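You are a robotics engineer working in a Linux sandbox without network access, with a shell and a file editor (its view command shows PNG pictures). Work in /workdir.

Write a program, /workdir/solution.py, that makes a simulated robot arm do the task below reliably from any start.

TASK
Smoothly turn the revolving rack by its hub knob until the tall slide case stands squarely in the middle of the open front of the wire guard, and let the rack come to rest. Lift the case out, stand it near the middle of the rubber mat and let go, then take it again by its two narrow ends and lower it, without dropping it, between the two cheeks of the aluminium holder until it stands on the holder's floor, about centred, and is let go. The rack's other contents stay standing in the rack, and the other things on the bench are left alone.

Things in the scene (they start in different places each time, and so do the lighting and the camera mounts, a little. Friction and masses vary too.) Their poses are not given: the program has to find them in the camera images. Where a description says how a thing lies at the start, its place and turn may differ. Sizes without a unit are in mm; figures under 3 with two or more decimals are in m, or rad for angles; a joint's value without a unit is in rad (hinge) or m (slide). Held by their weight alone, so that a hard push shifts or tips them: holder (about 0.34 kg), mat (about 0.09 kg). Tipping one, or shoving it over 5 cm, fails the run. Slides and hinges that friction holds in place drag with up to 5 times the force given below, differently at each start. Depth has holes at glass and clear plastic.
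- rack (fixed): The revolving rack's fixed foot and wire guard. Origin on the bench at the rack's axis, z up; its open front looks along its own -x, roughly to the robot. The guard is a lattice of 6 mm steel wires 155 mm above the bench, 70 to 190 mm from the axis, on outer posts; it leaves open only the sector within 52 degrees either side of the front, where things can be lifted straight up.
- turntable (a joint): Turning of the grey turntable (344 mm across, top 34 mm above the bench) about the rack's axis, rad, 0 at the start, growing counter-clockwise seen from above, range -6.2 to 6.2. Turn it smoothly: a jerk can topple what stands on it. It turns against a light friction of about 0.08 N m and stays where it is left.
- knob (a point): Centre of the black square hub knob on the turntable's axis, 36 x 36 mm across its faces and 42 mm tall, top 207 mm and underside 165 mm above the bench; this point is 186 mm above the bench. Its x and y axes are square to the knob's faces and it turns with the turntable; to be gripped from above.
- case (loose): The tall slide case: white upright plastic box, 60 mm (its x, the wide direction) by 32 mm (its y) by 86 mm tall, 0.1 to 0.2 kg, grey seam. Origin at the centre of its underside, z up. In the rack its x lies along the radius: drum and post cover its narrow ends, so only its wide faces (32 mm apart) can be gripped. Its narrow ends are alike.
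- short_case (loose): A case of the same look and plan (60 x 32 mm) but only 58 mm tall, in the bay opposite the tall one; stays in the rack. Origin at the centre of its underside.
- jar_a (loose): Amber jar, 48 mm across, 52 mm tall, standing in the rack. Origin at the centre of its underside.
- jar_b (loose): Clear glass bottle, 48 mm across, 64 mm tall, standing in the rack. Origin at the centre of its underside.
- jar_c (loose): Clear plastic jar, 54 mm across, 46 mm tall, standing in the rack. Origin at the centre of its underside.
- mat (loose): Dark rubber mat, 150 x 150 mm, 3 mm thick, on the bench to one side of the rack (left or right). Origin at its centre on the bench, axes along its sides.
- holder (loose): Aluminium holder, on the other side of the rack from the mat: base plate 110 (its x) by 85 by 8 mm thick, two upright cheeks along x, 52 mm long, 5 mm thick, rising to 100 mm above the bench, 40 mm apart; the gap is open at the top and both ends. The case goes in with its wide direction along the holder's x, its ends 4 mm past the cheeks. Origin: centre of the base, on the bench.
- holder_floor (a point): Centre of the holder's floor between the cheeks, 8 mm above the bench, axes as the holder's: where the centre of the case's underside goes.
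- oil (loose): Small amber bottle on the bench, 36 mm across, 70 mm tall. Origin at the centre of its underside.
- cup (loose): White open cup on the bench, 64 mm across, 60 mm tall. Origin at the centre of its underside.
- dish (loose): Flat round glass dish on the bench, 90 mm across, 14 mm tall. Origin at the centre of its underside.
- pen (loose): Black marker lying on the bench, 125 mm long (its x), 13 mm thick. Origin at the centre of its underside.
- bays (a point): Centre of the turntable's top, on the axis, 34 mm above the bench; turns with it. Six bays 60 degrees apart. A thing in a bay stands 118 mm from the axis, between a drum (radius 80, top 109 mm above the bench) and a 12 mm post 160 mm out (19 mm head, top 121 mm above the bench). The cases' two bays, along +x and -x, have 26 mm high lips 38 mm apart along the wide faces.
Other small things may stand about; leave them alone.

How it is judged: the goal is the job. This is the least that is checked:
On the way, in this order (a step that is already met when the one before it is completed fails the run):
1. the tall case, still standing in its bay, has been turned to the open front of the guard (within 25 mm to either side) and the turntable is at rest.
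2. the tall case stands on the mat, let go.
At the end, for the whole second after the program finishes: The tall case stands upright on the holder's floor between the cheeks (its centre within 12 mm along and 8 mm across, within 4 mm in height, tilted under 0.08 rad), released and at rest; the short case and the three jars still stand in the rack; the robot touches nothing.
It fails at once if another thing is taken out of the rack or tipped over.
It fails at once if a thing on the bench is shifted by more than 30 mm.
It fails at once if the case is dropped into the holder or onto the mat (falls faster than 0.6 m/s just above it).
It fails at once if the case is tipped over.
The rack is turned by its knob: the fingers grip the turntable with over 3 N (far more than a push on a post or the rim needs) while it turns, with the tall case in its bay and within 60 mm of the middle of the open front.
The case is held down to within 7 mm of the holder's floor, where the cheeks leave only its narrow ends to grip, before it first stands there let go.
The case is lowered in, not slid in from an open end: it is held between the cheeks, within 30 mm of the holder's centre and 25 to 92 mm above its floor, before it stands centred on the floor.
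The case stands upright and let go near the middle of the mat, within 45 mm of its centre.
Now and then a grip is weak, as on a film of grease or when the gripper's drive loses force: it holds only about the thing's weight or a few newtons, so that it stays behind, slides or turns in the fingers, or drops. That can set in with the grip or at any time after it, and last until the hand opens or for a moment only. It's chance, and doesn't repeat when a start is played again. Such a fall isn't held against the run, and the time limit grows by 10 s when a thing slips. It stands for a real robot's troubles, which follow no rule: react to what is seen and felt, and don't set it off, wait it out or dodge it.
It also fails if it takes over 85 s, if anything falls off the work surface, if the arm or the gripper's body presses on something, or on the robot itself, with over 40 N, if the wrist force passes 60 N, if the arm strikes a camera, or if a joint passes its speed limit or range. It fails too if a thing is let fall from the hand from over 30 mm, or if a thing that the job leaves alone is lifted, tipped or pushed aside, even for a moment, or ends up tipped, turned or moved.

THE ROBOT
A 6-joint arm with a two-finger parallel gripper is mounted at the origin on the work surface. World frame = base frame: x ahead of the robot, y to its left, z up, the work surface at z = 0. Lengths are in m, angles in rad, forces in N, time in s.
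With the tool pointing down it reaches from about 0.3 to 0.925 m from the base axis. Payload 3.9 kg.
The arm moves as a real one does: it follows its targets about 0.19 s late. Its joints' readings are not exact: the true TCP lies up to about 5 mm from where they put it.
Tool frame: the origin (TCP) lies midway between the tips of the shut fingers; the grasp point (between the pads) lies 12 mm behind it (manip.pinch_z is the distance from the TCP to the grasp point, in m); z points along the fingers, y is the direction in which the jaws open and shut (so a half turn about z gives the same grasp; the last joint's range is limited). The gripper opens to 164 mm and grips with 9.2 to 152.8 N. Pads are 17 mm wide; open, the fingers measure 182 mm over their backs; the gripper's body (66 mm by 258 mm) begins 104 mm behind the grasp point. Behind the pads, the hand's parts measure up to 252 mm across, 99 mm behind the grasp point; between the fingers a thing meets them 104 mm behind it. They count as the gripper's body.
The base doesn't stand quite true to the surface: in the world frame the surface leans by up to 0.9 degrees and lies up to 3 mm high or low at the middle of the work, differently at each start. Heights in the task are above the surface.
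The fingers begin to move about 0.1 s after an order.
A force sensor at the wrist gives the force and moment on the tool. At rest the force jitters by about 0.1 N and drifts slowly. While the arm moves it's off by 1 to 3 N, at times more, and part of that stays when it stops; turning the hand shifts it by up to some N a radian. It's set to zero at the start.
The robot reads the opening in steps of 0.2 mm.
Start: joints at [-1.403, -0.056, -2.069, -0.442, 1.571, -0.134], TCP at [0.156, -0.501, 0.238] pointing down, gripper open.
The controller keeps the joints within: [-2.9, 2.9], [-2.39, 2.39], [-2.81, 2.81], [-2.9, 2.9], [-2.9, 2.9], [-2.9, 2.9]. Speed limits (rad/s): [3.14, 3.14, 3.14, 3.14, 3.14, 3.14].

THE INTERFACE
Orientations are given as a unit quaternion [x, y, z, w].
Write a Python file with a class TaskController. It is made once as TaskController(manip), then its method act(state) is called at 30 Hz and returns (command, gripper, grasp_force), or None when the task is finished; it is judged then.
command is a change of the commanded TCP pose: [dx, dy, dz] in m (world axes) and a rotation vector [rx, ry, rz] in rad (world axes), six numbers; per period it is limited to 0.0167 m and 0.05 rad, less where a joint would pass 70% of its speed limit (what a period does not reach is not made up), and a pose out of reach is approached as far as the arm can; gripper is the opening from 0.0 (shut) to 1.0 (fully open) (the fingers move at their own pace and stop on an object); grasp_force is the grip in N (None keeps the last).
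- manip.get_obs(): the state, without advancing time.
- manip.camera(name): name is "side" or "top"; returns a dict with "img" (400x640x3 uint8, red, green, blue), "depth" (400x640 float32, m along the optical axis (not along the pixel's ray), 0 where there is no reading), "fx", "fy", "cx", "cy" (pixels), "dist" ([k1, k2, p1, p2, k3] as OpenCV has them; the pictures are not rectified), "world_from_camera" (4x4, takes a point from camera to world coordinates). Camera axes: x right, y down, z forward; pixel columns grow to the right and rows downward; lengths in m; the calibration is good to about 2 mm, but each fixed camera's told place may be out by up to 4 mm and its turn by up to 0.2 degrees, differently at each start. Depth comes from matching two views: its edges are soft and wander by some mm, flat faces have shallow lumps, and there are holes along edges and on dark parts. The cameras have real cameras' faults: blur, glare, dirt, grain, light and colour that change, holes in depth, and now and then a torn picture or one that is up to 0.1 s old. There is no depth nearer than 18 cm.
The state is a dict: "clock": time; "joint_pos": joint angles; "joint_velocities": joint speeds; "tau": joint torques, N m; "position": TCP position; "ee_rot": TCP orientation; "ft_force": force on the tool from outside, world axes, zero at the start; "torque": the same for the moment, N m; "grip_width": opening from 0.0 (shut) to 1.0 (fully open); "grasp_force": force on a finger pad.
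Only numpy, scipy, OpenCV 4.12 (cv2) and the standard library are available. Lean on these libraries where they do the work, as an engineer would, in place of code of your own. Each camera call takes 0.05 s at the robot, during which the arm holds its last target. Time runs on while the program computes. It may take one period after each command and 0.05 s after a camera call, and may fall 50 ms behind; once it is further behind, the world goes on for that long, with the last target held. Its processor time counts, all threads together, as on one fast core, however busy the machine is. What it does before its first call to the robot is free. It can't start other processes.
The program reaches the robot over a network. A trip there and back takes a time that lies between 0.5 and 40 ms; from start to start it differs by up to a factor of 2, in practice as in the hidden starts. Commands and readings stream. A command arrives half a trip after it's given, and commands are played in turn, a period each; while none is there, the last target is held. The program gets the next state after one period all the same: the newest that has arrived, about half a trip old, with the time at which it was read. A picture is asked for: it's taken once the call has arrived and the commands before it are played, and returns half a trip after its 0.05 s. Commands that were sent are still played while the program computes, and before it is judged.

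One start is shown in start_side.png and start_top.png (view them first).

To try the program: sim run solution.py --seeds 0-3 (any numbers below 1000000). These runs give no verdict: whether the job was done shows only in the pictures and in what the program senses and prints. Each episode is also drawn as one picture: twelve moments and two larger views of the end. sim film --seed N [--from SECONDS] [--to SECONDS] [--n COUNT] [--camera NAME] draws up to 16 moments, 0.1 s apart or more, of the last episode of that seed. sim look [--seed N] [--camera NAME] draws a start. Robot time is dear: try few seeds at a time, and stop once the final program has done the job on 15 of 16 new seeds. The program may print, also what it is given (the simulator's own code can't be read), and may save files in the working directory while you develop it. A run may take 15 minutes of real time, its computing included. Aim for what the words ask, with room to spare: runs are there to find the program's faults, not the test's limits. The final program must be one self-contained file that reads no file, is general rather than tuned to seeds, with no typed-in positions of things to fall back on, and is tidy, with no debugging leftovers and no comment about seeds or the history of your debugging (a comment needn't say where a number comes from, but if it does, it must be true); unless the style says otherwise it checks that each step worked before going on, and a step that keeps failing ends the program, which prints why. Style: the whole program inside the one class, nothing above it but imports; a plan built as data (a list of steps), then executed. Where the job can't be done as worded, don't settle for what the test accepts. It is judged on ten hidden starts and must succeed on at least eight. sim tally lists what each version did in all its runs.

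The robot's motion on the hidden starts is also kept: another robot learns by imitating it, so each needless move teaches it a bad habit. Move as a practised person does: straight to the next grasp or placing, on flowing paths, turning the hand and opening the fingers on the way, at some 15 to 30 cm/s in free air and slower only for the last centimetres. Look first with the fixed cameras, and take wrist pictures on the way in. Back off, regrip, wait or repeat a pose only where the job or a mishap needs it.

View /workdir/start_side.png

View /workdir/start_top.png

```bash
cd /workdir; ls -la; sim --help; sim run --help; sim look --help; sim film --help; nproc; python3 -c "import cv2,scipy,numpy;print(cv2.__version__,scipy.__version__,numpy.__version__)"; python3 -c "import matplotlib"
```

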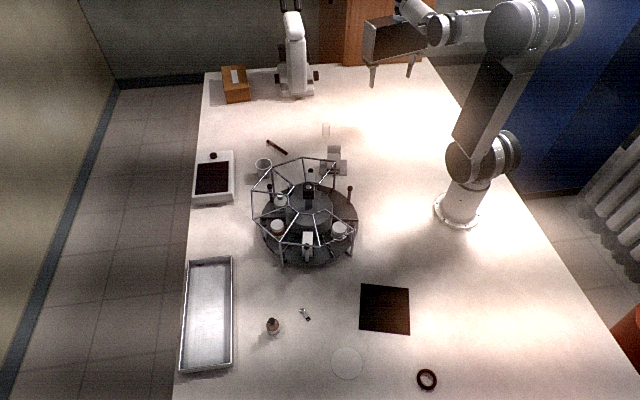

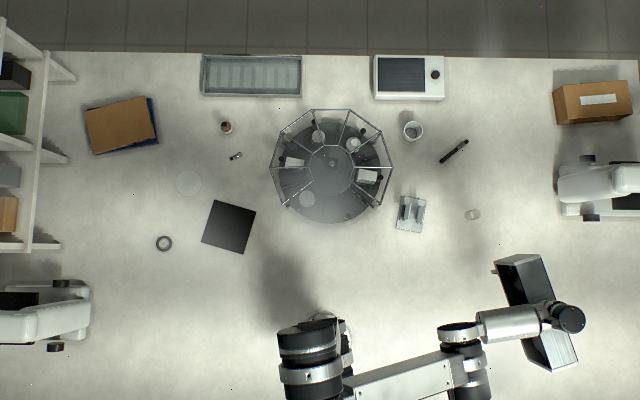

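```text
total 820
drwxr-xr-x  3 agent agent   4096 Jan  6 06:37 .
drwxr-xr-x 23 root  root    4096 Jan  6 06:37 ..
drwxr-xr-x  2 agent agent   4096 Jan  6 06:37 pics
-rw-r--r--  1 agent agent 461573 Jan  1  1970 start_side.png
-rw-r--r--  1 agent agent 363296 Jan  1  1970 start_top.png
usage: sim [-h] {run,look,film,tally} ...

positional arguments:
  {run,look,film,tally}

options:
  -h, --help            show this help message and exit
usage: sim run [-h] [--seeds SEEDS] [--film] program

positional arguments:
  program

options:
  -h, --help     show this help message and exit
  --seeds SEEDS
  --film
usage: sim look [-h] [--seed SEED] [--camera CAMERA]

options:
  -h, --help       show this help message and exit
  --seed SEED
  --camera CAMERA
usage: sim film [-h] [--seed SEED] [--from START] [--to STOP] [--n N]
                [--camera CAMERA]

options:
  -h, --help       show this help message and exit
  --seed SEED
  --from START
  --to STOP
  --n N
  --camera CAMERA
4
4.12.0 1.16.1 2.3.5
Traceback (most recent call last):
  File "<string>", line 1, in <module>
    import matplotlib
ModuleNotFoundError: No module named 'matplotlib'
```

```bash
cd /workdir; mkdir -p dev data; cat > dev/probe.py <<'E'
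import numpy as np, pickle, time, os
class TaskController:
    def __init__(s, manip):
        s.m=manip
        print([a for a in dir(manip) if not a.startswith('_')], manip.pinch_z)
    def act(s, st):
        fr={'top':[],'side':[]}
        for i in range(4):
            for n in fr: fr[n].append(s.m.camera(n))
        print(st, s.m.get_obs()['clock'])
        pickle.dump((st,fr),open('/workdir/data/p_%d.pkl'%time.time_ns(),'wb'))
        return None
E
sim run dev/probe.py --seeds 0-5; ls -la data pics
```

```text
seed 0: ran (1.72 s)
  peaks (forces smoothed over 0.04 s; joint_speed as a share of its limit): {'wrist_N': 0.04, 'joint_speed': 0.0}
  printed:
    ['MotionError', 'camera', 'get_obs', 'pinch_z'] 0.0115
    {'clock': 0.0, 'joint_pos': array([-1.40320082, -0.05623093, -2.06895715, -0.44137256,  1.57080025,
           -0.13420501]), 'joint_velocities': array([ 6.41751862e-04, -8.09858633e-04, -4.61539176e-04,  5.91156203e-05,
           -7.59796692e-04, -8.91326180e-05]), 'tau': array([-8.01660277e-02, -3.10173737e+01,  3.32771514e+01, -7.82683429e+00,
           -5.60740346e-03,  7.34971220e-03]), 'position': array([ 0.15601203, -0.50113236,  0.238337  ]), 'ee_rot': array([ 8.05369394e-01, -5.92773196e-01, -1.98945193e-04, -1.95141154e-04]), 'ft_force': array([0., 0., 0.]), 'torque': array([-2.89823793e-05, -4.07791336e-04,  2.46677220e-04]), 'grasp_force': 0.0, 'grip_width': 0.9994392295501645} 0.4167
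seed 1: ran (1.72 s)
  peaks (forces smoothed over 0.04 s; joint_speed as a share of its limit): {'wrist_N': 0.04, 'joint_speed': 0.0}
  printed:
    ['MotionError', 'camera', 'get_obs', 'pinch_z'] 0.0115
    {'clock': 0.0, 'joint_pos': array([-1.40320361, -0.05623073, -2.06896126, -0.44137628,  1.57079525,
           -0.13419849]), 'joint_velocities': array([-0.00036912, -0.0001793 , -0.00032467, -0.00043702,  0.00153383,
            0.00080476]), 'tau': array([ 3.48413269e-01, -3.13300052e+01,  3.31867668e+01, -7.80185066e+00,
            5.57883127e-02,  1.73618324e-02]), 'position': array([ 0.15600901, -0.50113231,  0.23833549]), 'ee_rot': array([ 8.05366636e-01, -5.92776943e-01, -2.00896818e-04, -1.93550522e-04]), 'ft_force': array([0., 0., 0.]), 'torque': array([0.00472653, 0.00315084, 0.00178101]), 'grasp_force': 0.0, 'grip_width': 0.9994392295501645} 0.4167
seed 2: ran (1.71 s)
  peaks (forces smoothed over 0.04 s; joint_speed as a share of its limit): {'wrist_N': 0.03, 'joint_speed': 0.0}
  printed:
    ['MotionError', 'camera', 'get_obs', 'pinch_z'] 0.0115
    {'clock': 0.0, 'joint_pos': array([-1.40319385, -0.05622759, -2.06895893, -0.44137276,  1.57079987,
           -0.13419662]), 'joint_velocities': array([-0.00041027, -0.00109429,  0.00137606,  0.00036173,  0.00071667,
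           -0.00078735]), 'tau': array([-1.79911978e-01, -3.09936377e+01,  3.32964450e+01, -7.83188353e+00,
           -1.38006336e-02, -1.34852464e-02]), 'position': array([ 0.15601527, -0.50113043,  0.23833434]), 'ee_rot': array([ 8.05368973e-01, -5.92773766e-01, -2.00843000e-04, -1.96711035e-04]), 'ft_force': array([0., 0., 0.]), 'torque': array([-7.25576513e-05,  6.86662049e-04,  5.17807355e-04]), 'grasp_force': 0.0, 'grip_width': 0.9994392295501645} 0.4083
seed 3: ran (1.72 s)
  peaks (forces smoothed over 0.04 s; joint_speed as a share of its limit): {'wrist_N': 0.04, 'joint_speed': 0.0}
  printed:
    ['MotionError', 'camera', 'get_obs', 'pinch_z'] 0.0115
    {'clock': 0.0, 'joint_pos': array([-1.40319331, -0.05622993, -2.06896175, -0.44137461,  1.57081029,
           -0.13420001]), 'joint_velocities': array([-0.00057041,  0.00011708,  0.00044256,  0.00096845,  0.00013199,
           -0.00076584]), 'tau': array([-4.21682239e-01, -3.13502927e+01,  3.31791322e+01, -7.78538549e+00,
           -3.85318422e-02, -2.80854771e-03]), 'position': array([ 0.15601857, -0.50112918,  0.23833443]), 'ee_rot': array([ 8.05370137e-01, -5.92772185e-01, -1.96734063e-04, -1.99979409e-04]), 'ft_force': array([0., 0., 0.]), 'torque': array([-0.00372094,  0.0005828 ,  0.00283656]), 'grasp_force': 0.0, 'grip_width': 0.9994392295501645} 0.4167
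seed 4: ran (1.72 s)
  peaks (forces smoothed over 0.04 s; joint_speed as a share of its limit): {'wrist_N': 0.06, 'joint_speed': 0.0}
  printed:
    ['MotionError', 'camera', 'get_obs', 'pinch_z'] 0.0115
    {'clock': 0.0, 'joint_pos': array([-1.40320227, -0.05597642, -2.0695397 , -0.44137798,  1.57079695,
           -0.13420022]), 'joint_velocities': array([ 1.69783397e-04,  3.51424342e-04, -4.29930726e-04,  9.66316093e-05,
           -5.05745300e-04,  1.69446231e-04]), 'tau': array([ 2.74568082e-01, -2.67837140e+01,  2.94428391e+01, -7.78329248e+00,
            1.03977017e-02, -1.01354895e-02]), 'position': array([ 0.15596461, -0.50086259,  0.23788912]), 'ee_rot': array([ 8.05367385e-01, -5.92775584e-01, -4.98992878e-04, -4.83035205e-04]), 'ft_force': array([0., 0., 0.]), 'torque': array([ 0.00066007, -0.00123454,  0.00577705]), 'grasp_force': 0.0, 'grip_width': 0.9994392295501645} 0.425
seed 5: ran (1.72 s)
  peaks (forces smoothed over 0.04 s; joint_speed as a share of its limit): {'wrist_N': 0.03, 'joint_speed': 0.0}
  printed:
    ['MotionError', 'camera', 'get_obs', 'pinch_z'] 0.0115
    {'clock': 0.0, 'joint_pos': array([-1.40319652, -0.0562283 , -2.06954489, -0.44137993,  1.57080233,
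           -0.13420313]), 'joint_velocities': array([ 1.82133894e-07,  5.93058785e-04, -7.99735672e-04, -3.16365737e-04,
            7.63102636e-04, -4.71621488e-04]), 'tau': array([-1.41225642e-01, -3.09143756e+01,  2.96151968e+01, -7.81885763e+00,
           -2.77910435e-02,  8.58977365e-03]), 'position': array([ 0.1559703 , -0.5008685 ,  0.23801767]), 'ee_rot': array([ 8.05370010e-01, -5.92772150e-01, -4.07759588e-04, -3.98540363e-04]), 'ft_force': array([0., 0., 0.]), 'torque': array([-0.00555978, -0.00195544, -0.00047433]), 'grasp_force': 0.0, 'grip_width': 0.9994392295501645} 0.4167
6 run
data:
total 84032
drwxr-xr-x 2 agent agent     4096 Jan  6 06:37 .
drwxr-xr-x 5 agent agent     4096 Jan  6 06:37 ..
-rw-r--r-- 1 agent agent 14339901 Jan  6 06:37 p_1799217461173966969.pkl
-rw-r--r-- 1 agent agent 14339901 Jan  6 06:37 p_1799217461187513018.pkl
-rw-r--r-- 1 agent agent 14339901 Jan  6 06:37 p_1799217461203587710.pkl
-rw-r--r-- 1 agent agent 14339901 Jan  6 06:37 p_1799217461400147050.pkl
-rw-r--r-- 1 agent agent 14339901 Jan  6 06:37 p_1799217465458024333.pkl
-rw-r--r-- 1 agent agent 14339901 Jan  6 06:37 p_1799217465623441231.pkl

pics:
total 8
drwxr-xr-x 2 agent agent 4096 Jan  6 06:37 .
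drwxr-xr-x 5 agent agent 4096 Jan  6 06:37 ..
```

```bash
cd /workdir; cat > dev/v.py <<'E'
import pickle,glob,numpy as np,cv2
np.set_printoptions(precision=4,suppress=True)
T=[];S=[]
for f in sorted(glob.glob('data/p_*')):
    st,fr=pickle.load(open(f,'rb'))
    for n in fr:
        c=fr[n][0]; print(n,c['fx'],c['fy'],c['cx'],c['cy'],np.array(c['dist'])); print(c['world_from_camera'][:3])
    T.append(fr['top'][0]['img']);S.append(fr['side'][0]['img'])
g=lambda L:np.vstack([np.hstack(L[i:i+2]) for i in range(0,6,2)])[...,::-1]
cv2.imwrite('dev/t.png',g(T));cv2.imwrite('dev/s.png',g(S))
E
python3 dev/v.py
```

View /workdir/dev/t.png

View /workdir/dev/s.png

```text
top 489.59 489.59 316.41 177.19 [0. 0. 0. 0. 0.]
[[ 0.0123 -0.9832  0.1822  0.2595]
 [-0.9999 -0.0142 -0.0092  0.0235]
 [ 0.0117 -0.182  -0.9832  1.6486]]
side 360.275 359.83333333333337 318.41666666666663 201.28333333333333 [-0.0535  0.0622  0.      0.0009 -0.0204]
[[-0.9923  0.0948 -0.0795  0.6462]
 [ 0.1237  0.773  -0.6222  0.7394]
 [ 0.0025 -0.6273 -0.7788  1.0477]]
top 489.59 489.59 316.41 177.19 [0. 0. 0. 0. 0.]
[[ 0.0232 -0.9847  0.1725  0.2536]
 [-0.9997 -0.0214  0.0122  0.0175]
 [-0.0083 -0.1727 -0.9849  1.6425]]
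side 360.275 359.83333333333337 318.41666666666663 201.28333333333333 [-0.0535  0.0622  0.      0.0009 -0.0204]
[[-0.991   0.1064 -0.0816  0.6179]
 [ 0.1339  0.747  -0.6512  0.7512]
 [-0.0084 -0.6563 -0.7545  1.0053]]
top 489.59 489.59 316.41 177.19 [0. 0. 0. 0. 0.]
[[-0.0059 -0.9841  0.1774  0.2707]
 [-1.      0.0071  0.0062  0.0002]
 [-0.0074 -0.1774 -0.9841  1.6244]]
side 360.275 359.83333333333337 318.41666666666663 201.28333333333333 [-0.0535  0.0622  0.      0.0009 -0.0204]
[[-0.9906  0.0959 -0.0978  0.6535]
 [ 0.1362  0.7669 -0.6271  0.7252]
 [ 0.0149 -0.6345 -0.7728  1.012 ]]
top 489.59 489.59 316.41 177.19 [0. 0. 0. 0. 0.]
[[-0.0203 -0.9852  0.1703  0.2748]
 [-0.9998  0.0203 -0.0015  0.0246]
 [-0.002  -0.1703 -0.9854  1.6483]]
side 360.275 359.83333333333337 318.41666666666663 201.28333333333333 [-0.0535  0.0622  0.      0.0009 -0.0204]
[[-0.985   0.1344 -0.1086  0.6651]
 [ 0.1728  0.7578 -0.6292  0.7493]
 [-0.0023 -0.6385 -0.7697  1.0164]]
top 489.59 489.59 316.41 177.19 [0. 0. 0. 0. 0.]
[[ 0.0143 -0.9841  0.1772  0.271 ]
 [-0.9999 -0.0125  0.0111  0.0156]
 [-0.0087 -0.1773 -0.9841  1.6524]]
side 360.275 359.83333333333337 318.41666666666663 201.28333333333333 [-0.0535  0.0622  0.      0.0009 -0.0204]
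[[-0.9795  0.1464 -0.1385  0.6769]
 [ 0.2011  0.7564 -0.6225  0.7236]
 [ 0.0136 -0.6375 -0.7703  1.0328]]
top 489.59 489.59 316.41 177.19 [0. 0. 0. 0. 0.]
[[-0.0146 -0.9848  0.1732  0.2655]
 [-0.9999  0.0146 -0.0013  0.0141]
 [-0.0013 -0.1732 -0.9849  1.6344]]
side 360.275 359.83333333333337 318.41666666666663 201.28333333333333 [-0.0535  0.0622  0.      0.0009 -0.0204]
[[-0.9869  0.1331 -0.091   0.6361]
 [ 0.1605  0.7603 -0.6294  0.7329]
 [-0.0146 -0.6358 -0.7718  1.0299]]
```

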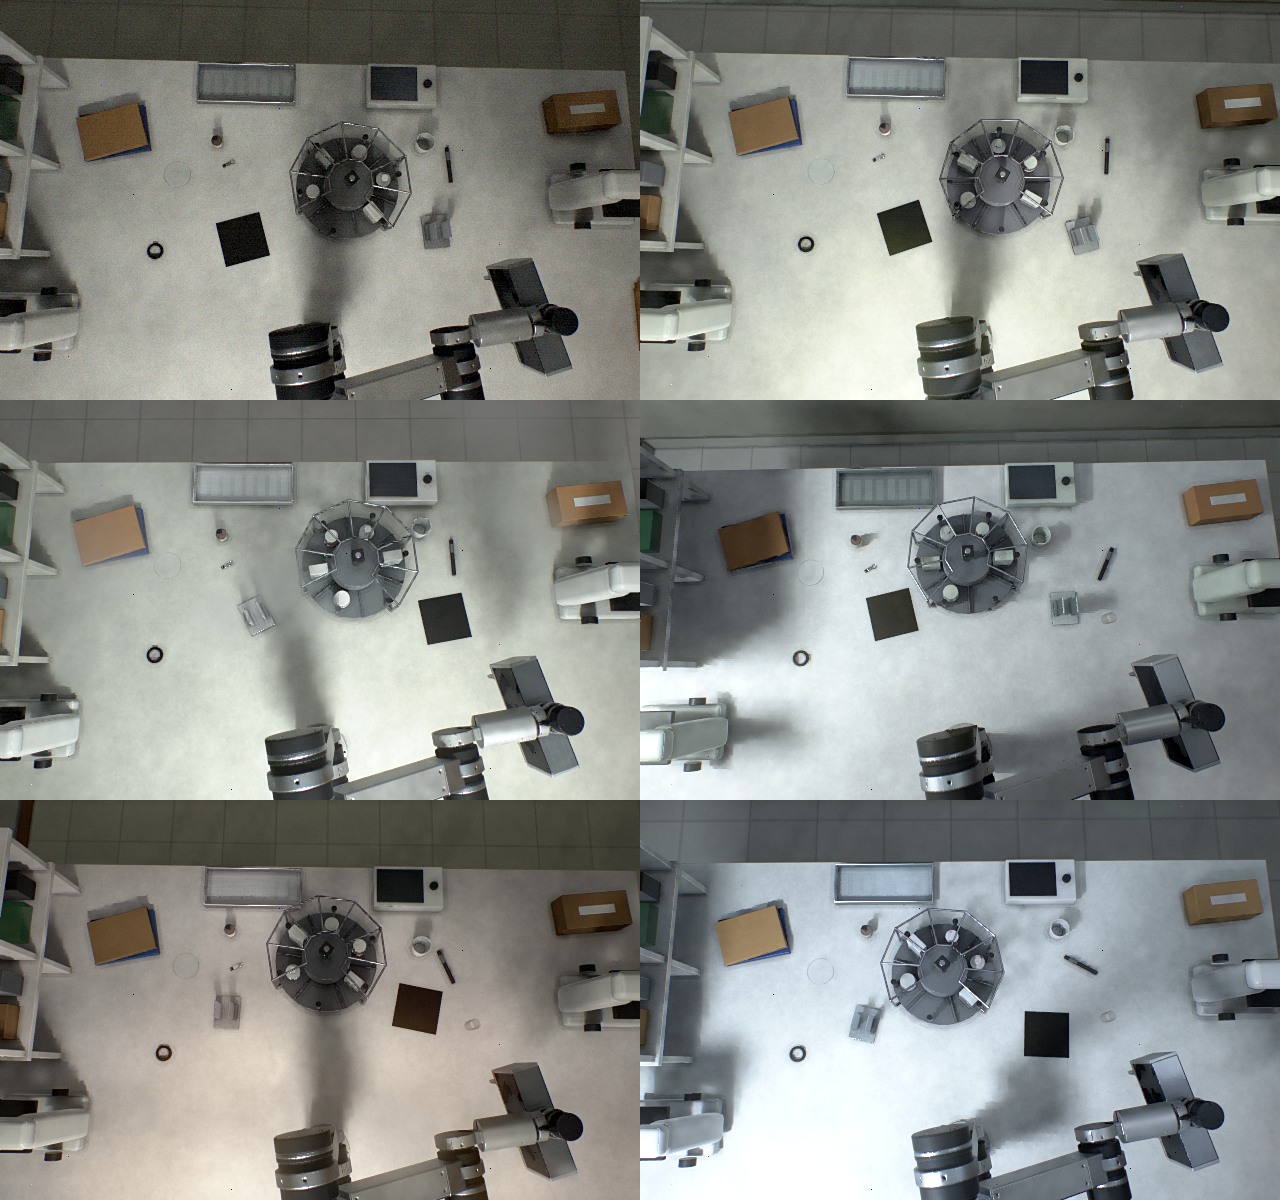

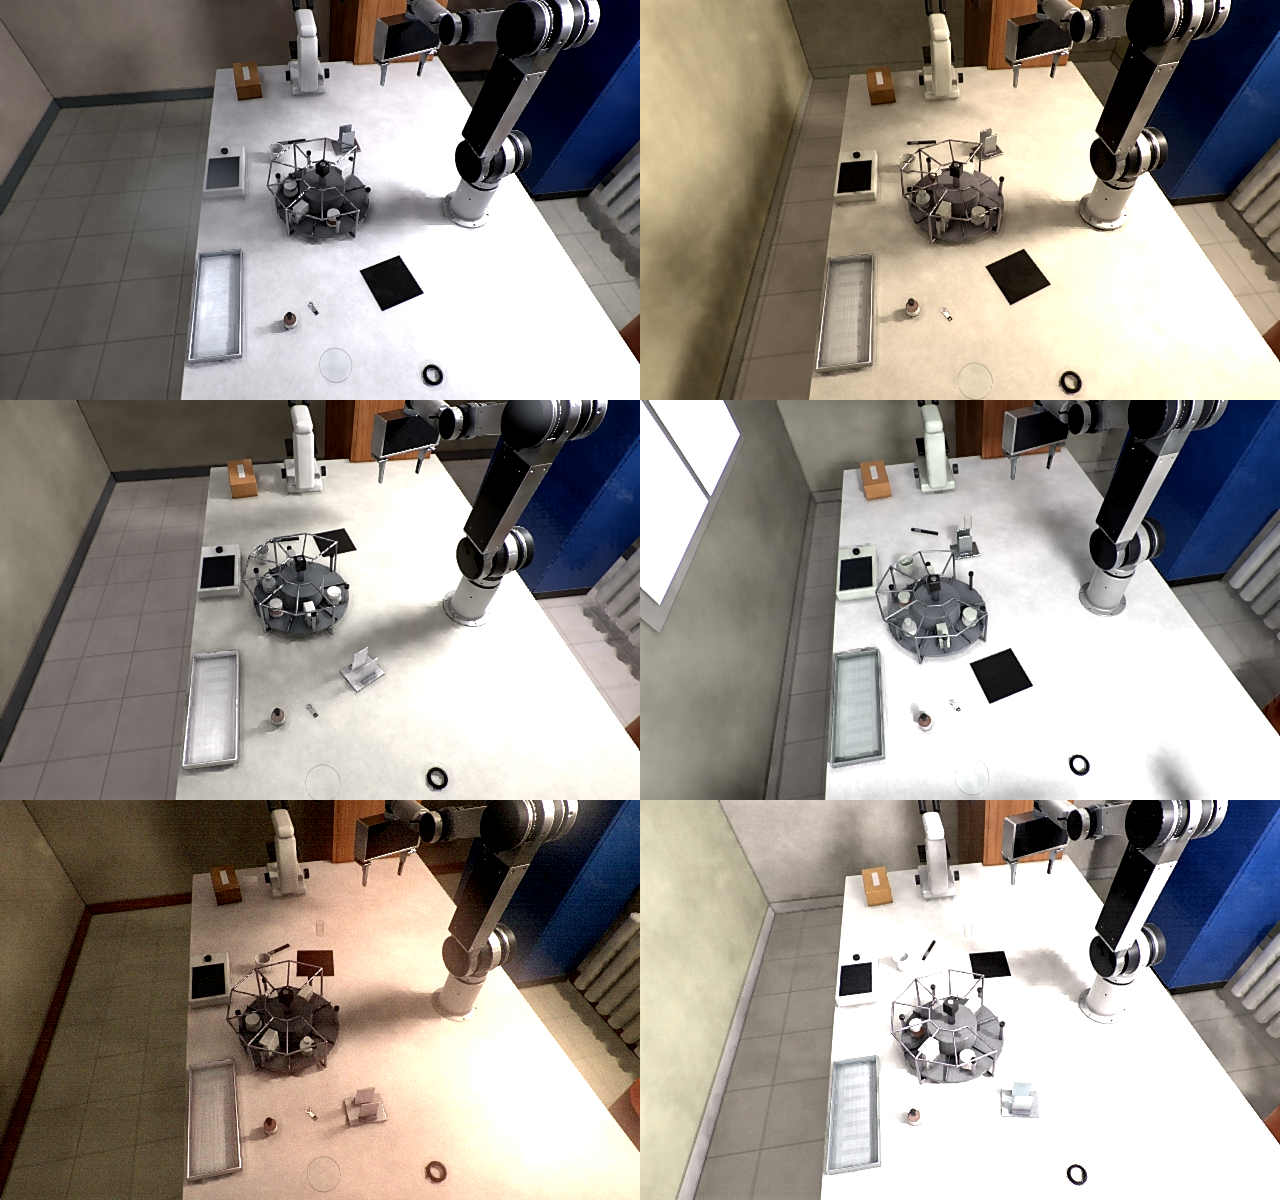

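```bash
cd /workdir; cat > dev/c.py <<'E'
import pickle,glob,numpy as np,cv2
np.set_printoptions(precision=4,suppress=True,linewidth=200)
def load(): return [pickle.load(open(f,'rb')) for f in sorted(glob.glob('/workdir/data/p_*'))]
def cloud(c,d=None):
    d=c['depth'] if d is None else d
    K=np.array([[c['fx'],0,c['cx']],[0,c['fy'],c['cy']],[0,0,1]])
    u,v=np.meshgrid(np.arange(640.),np.arange(400.))
    n=cv2.undistortPoints(np.stack([u,v],-1).reshape(-1,1,2),K,np.array(c['dist'])).reshape(400,640,2)
    P=np.dstack([n*d[...,None],d]);T=c['world_from_camera']
    W=P@T[:3,:3].T+T[:3,3]; W[d<=0]=np.nan
    return W
def col(z,lo=-.01,hi=.22):
    im=cv2.applyColorMap(np.clip(np.nan_to_num((z-lo)/(hi-lo))*255,0,255).astype(np.uint8),cv2.COLORMAP_TURBO); im[np.isnan(z)]=0; return im
E
cat > dev/v2.py <<'E'
from c import *
D=load()
for n,sl in(('top',np.s_[85:275,200:480]),('side',np.s_[110:330,210:430])):
  R=[]
  for i in (0,2,5):
    fr=D[i][1][n]
    im=np.mean([f['img'] for f in fr],0).astype(np.uint8)[...,::-1]
    z=cloud(fr[0])[...,2]
    R.append(cv2.resize(np.hstack([im[sl],col(z)[sl]]),None,fx=3,fy=3,interpolation=cv2.INTER_CUBIC))
  cv2.imwrite('%s.png'%n,np.vstack(R))
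E
cd dev; python3 v2.py
```

View /workdir/dev/top.png

View /workdir/dev/side.png

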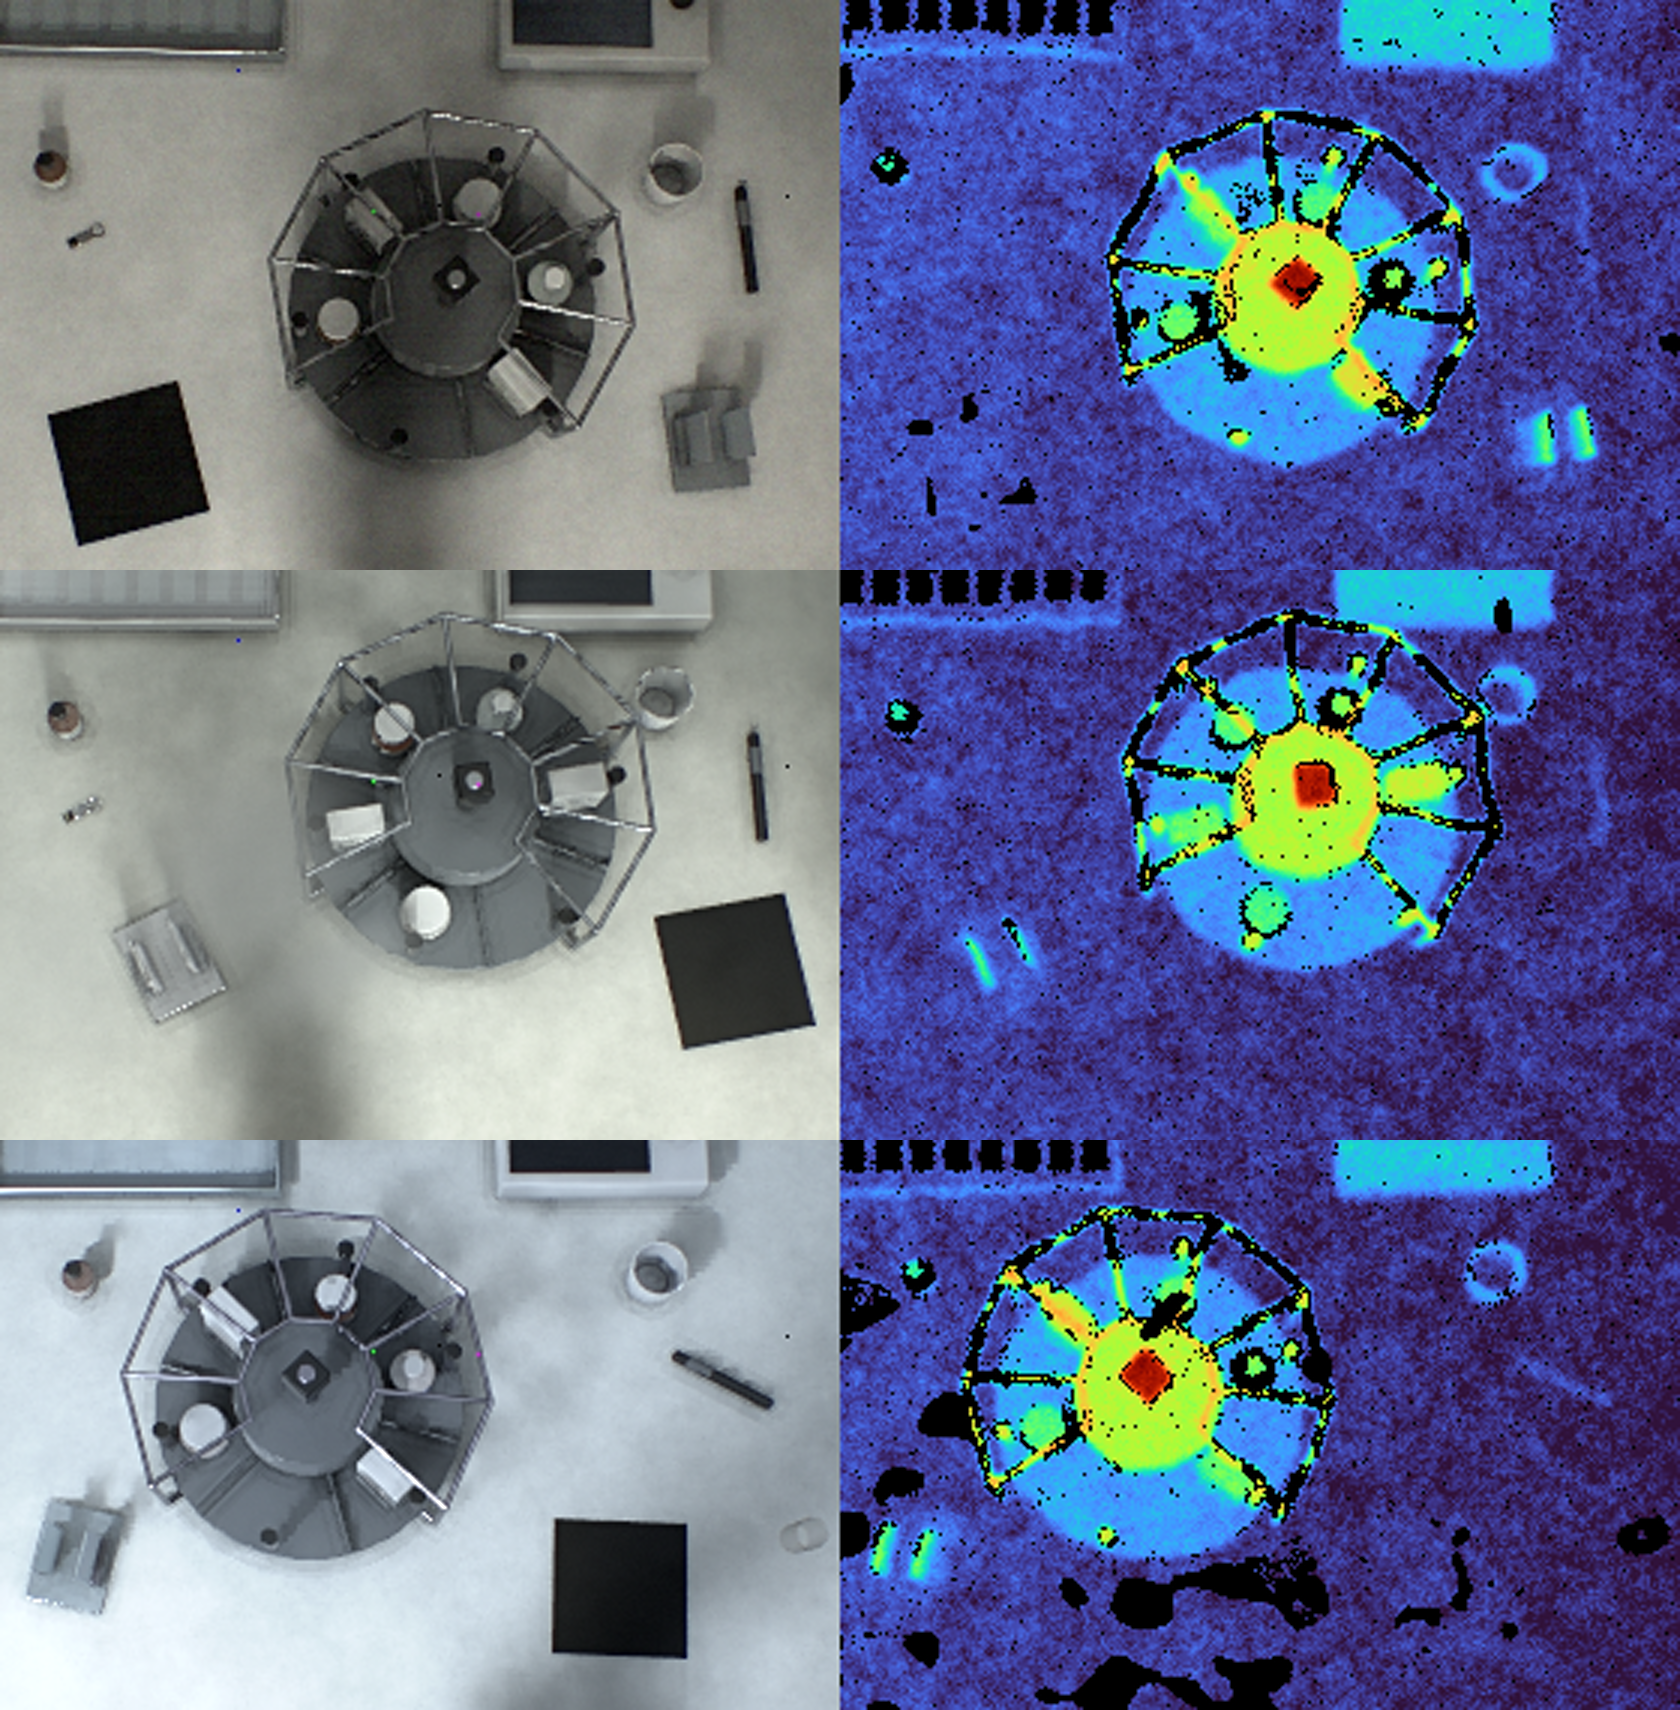

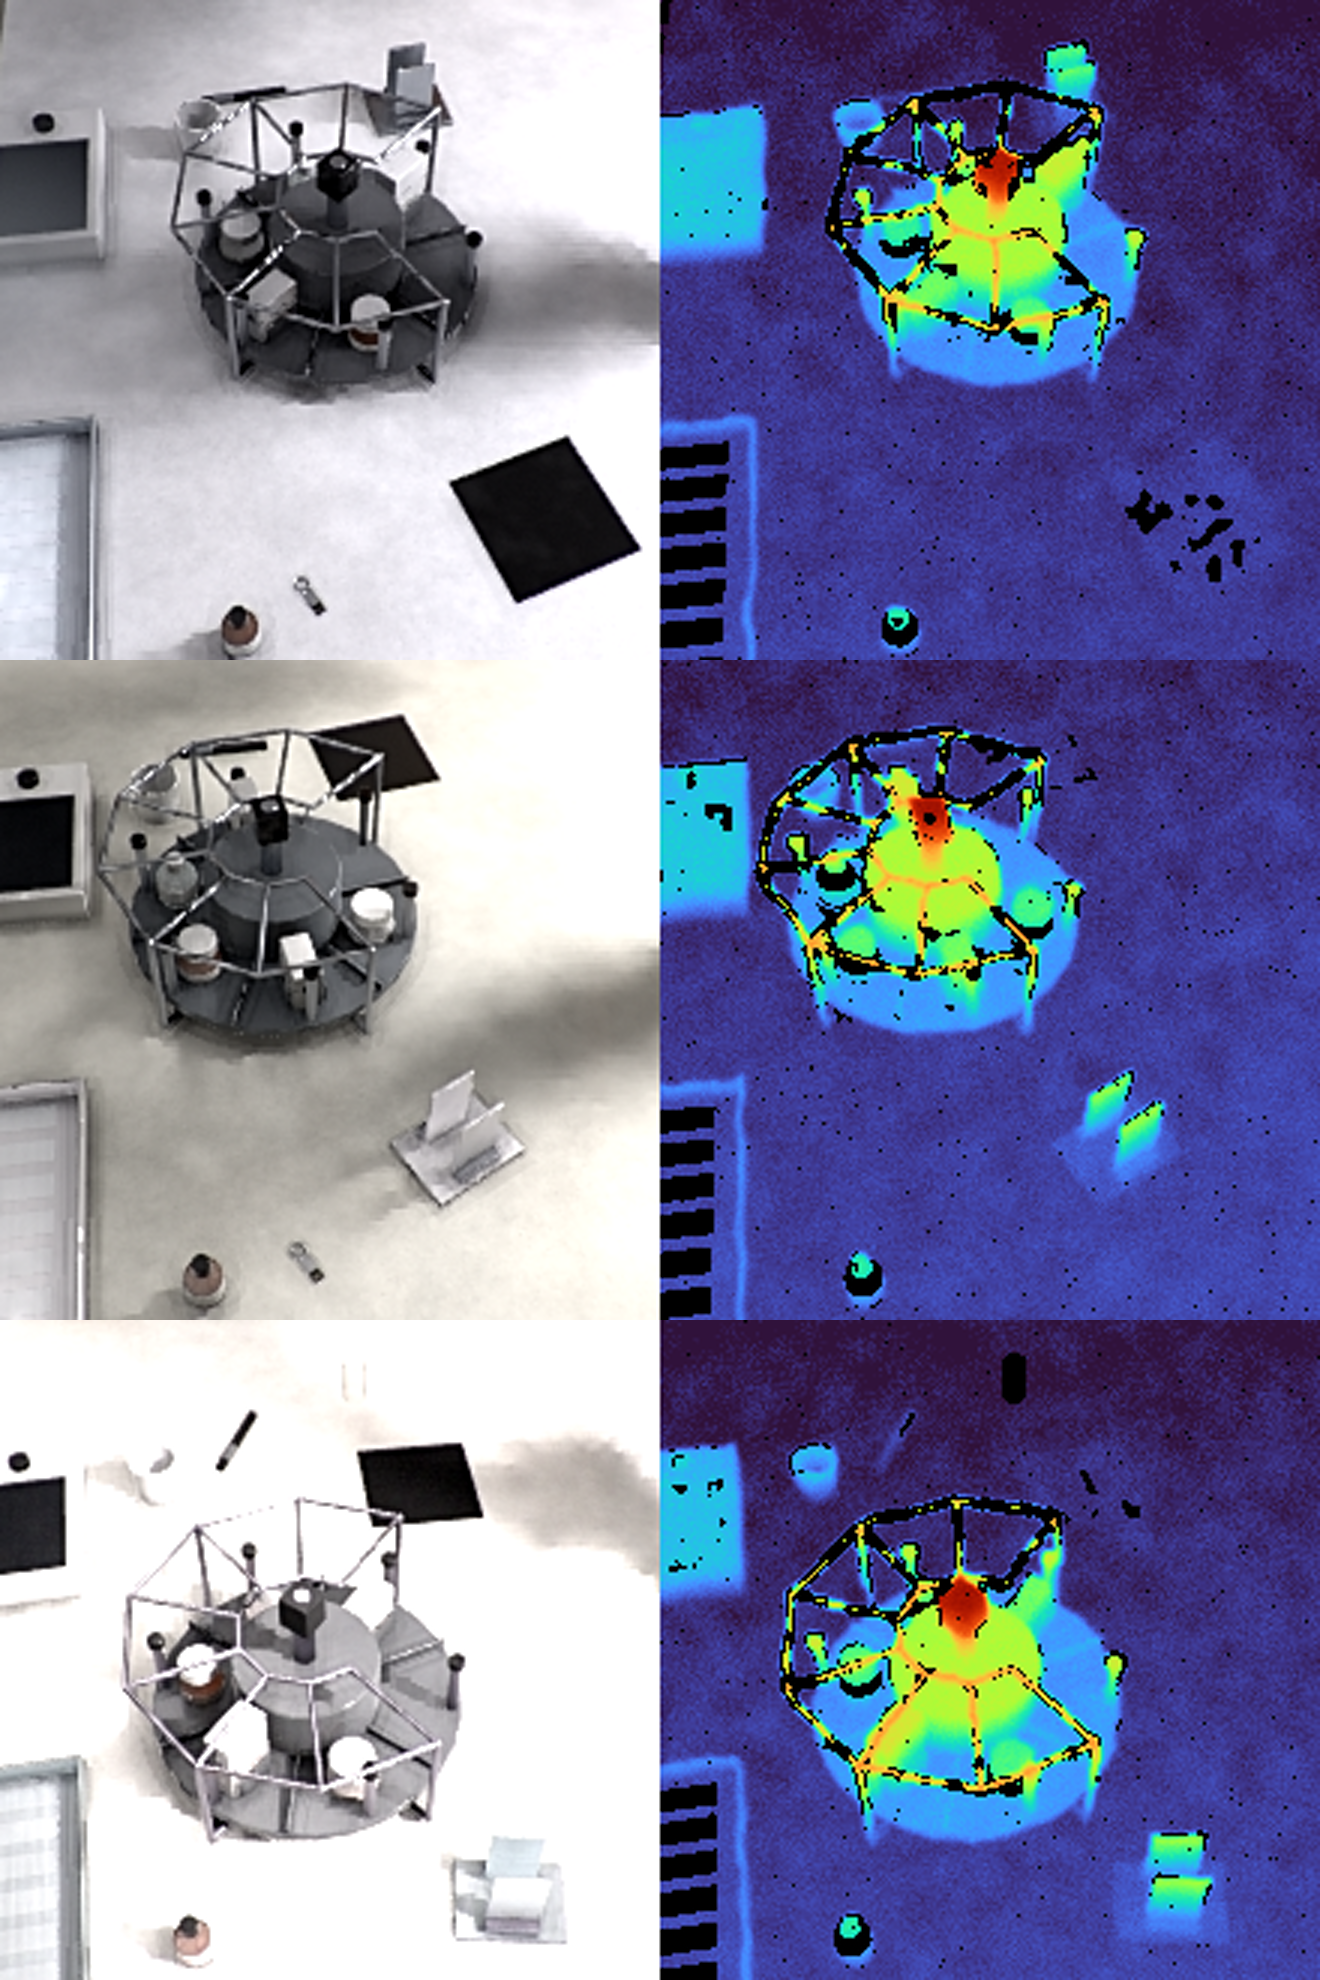

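```bash
cd /workdir/dev; cat > v3.py <<'E'
from c import *
import warnings; warnings.simplefilter('ignore')
D=load()
rows=[]
for i,(st,fr) in enumerate(D):
  row=[]
  for n in ('top','side'):
    ds=np.array([np.where(f['depth']>0,f['depth'],np.nan) for f in fr[n]])
    d=np.nan_to_num(np.nanmean(ds,0))
    W=cloud(fr[n][0],d); x,y,z=W.transpose(2,0,1)
    m=(x>.2)&(x<.75)&(abs(y)<.55)&(abs(z)<.02)
    for _ in range(4):
        p=np.linalg.lstsq(np.c_[x[m]-.5,y[m],np.ones(m.sum())],z[m],rcond=None)[0]
        h=z-(p[0]*(x-.5)+p[1]*y+p[2]); m&=abs(h)<2.5*h[m].std()+.001
    k=(h>.195)&(h<.22)&(x>.4)&(x<.7)&(abs(y)<.2)
    c=np.array([np.median(x[k]),np.median(y[k])]); r=np.hypot(x-c[0],y-c[1])
    print(i,n,p*1000,'res %.2f temporal %.2f'%(h[m].std()*1e3,np.nanmean(np.nanstd(ds,0,ddof=1)[m])*1e3),'knob',c,np.median(h[k]),'drum',np.median(h[(r<.06)&(r>.04)&(abs(h-.109)<.015)]),'tt',np.median(h[(r<.16)&(r>.1)&(abs(h-.034)<.012)]))
    row.append(col(h,-.008,.012))
  if i<3: rows.append(np.hstack(row))
cv2.imwrite('o.png',np.vstack(rows))
R=[]
for i in range(6):
  im=np.mean([f['img'] for f in D[i][1]['side']],0).astype(np.uint8)[0:110,340:480,::-1]
  R.append(cv2.resize(im,None,fx=4,fy=4,interpolation=cv2.INTER_CUBIC))
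cv2.imwrite('g.png',np.vstack([np.hstack(R[:3]),np.hstack(R[3:])]))
E
python3 v3.py
```

View /workdir/dev/o.png

View /workdir/dev/g.png

```text
0 top [5.0801 9.4087 5.4363] res 3.15 temporal 4.65 knob [ 0.5247 -0.0961] 0.20478886431379764 drum 0.10828169556370926 tt 0.0348280026659168
0 side [ 4.8252 11.1859 -0.9813] res 1.62 temporal 2.20 knob [ 0.5285 -0.0842] 0.20492818614668656 drum 0.10938002732035854 tt 0.03448392326504807
1 top [14.1434  1.7936 -0.4203] res 3.11 temporal 4.65 knob [ 0.5152 -0.1006] 0.20369717178444016 drum 0.10835202088452126 tt 0.034564259631751845
1 side [14.7639  0.3597 -2.6547] res 1.55 temporal 2.14 knob [ 0.5201 -0.091 ] 0.20555191809554638 drum 0.10982747093560258 tt 0.034807434763450475
2 top [-0.7723  9.2847  1.6876] res 3.01 temporal 4.51 knob [ 0.5893 -0.1142] 0.20523953151208046 drum 0.10943759847969772 tt 0.03485554852263237
2 side [-4.4504  9.7302  2.6082] res 1.40 temporal 2.13 knob [ 0.5883 -0.1032] 0.20530760047291663 drum 0.10915193626616278 tt 0.03497227818745873
3 top [-14.0621   1.8325   2.3131] res 3.29 temporal 4.56 knob [ 0.6041 -0.0111] 0.20471086752508685 drum 0.10927037848791665 tt 0.03487880692104848
3 side [-14.7224  -2.0134  -0.0021] res 1.58 temporal 2.20 knob [ 0.6125 -0.0117] 0.20482709076199077 drum 0.10942054032776799 tt 0.035033086173931666
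4 top [-8.7404 -0.9817 -0.8813] res 3.10 temporal 4.69 knob [0.6168 0.004 ] 0.20450176400555348 drum 0.10835199481814116 tt 0.03526460278269014
4 side [-10.8539  -2.0532   2.6246] res 1.52 temporal 2.26 knob [0.6203 0.0068] 0.2043461306868366 drum 0.10831095106296815 tt 0.03429608934333232
5 top [-0.0734 13.0492  1.7226] res 3.21 temporal 4.54 knob [0.5603 0.0547] 0.2050180230065189 drum 0.10820134395330148 tt 0.03472553248983007
5 side [-0.3438 14.1233  0.1864] res 1.52 temporal 2.25 knob [0.5632 0.0639] 0.20522572890963328 drum 0.10917389855581908 tt 0.034889528522850835
```

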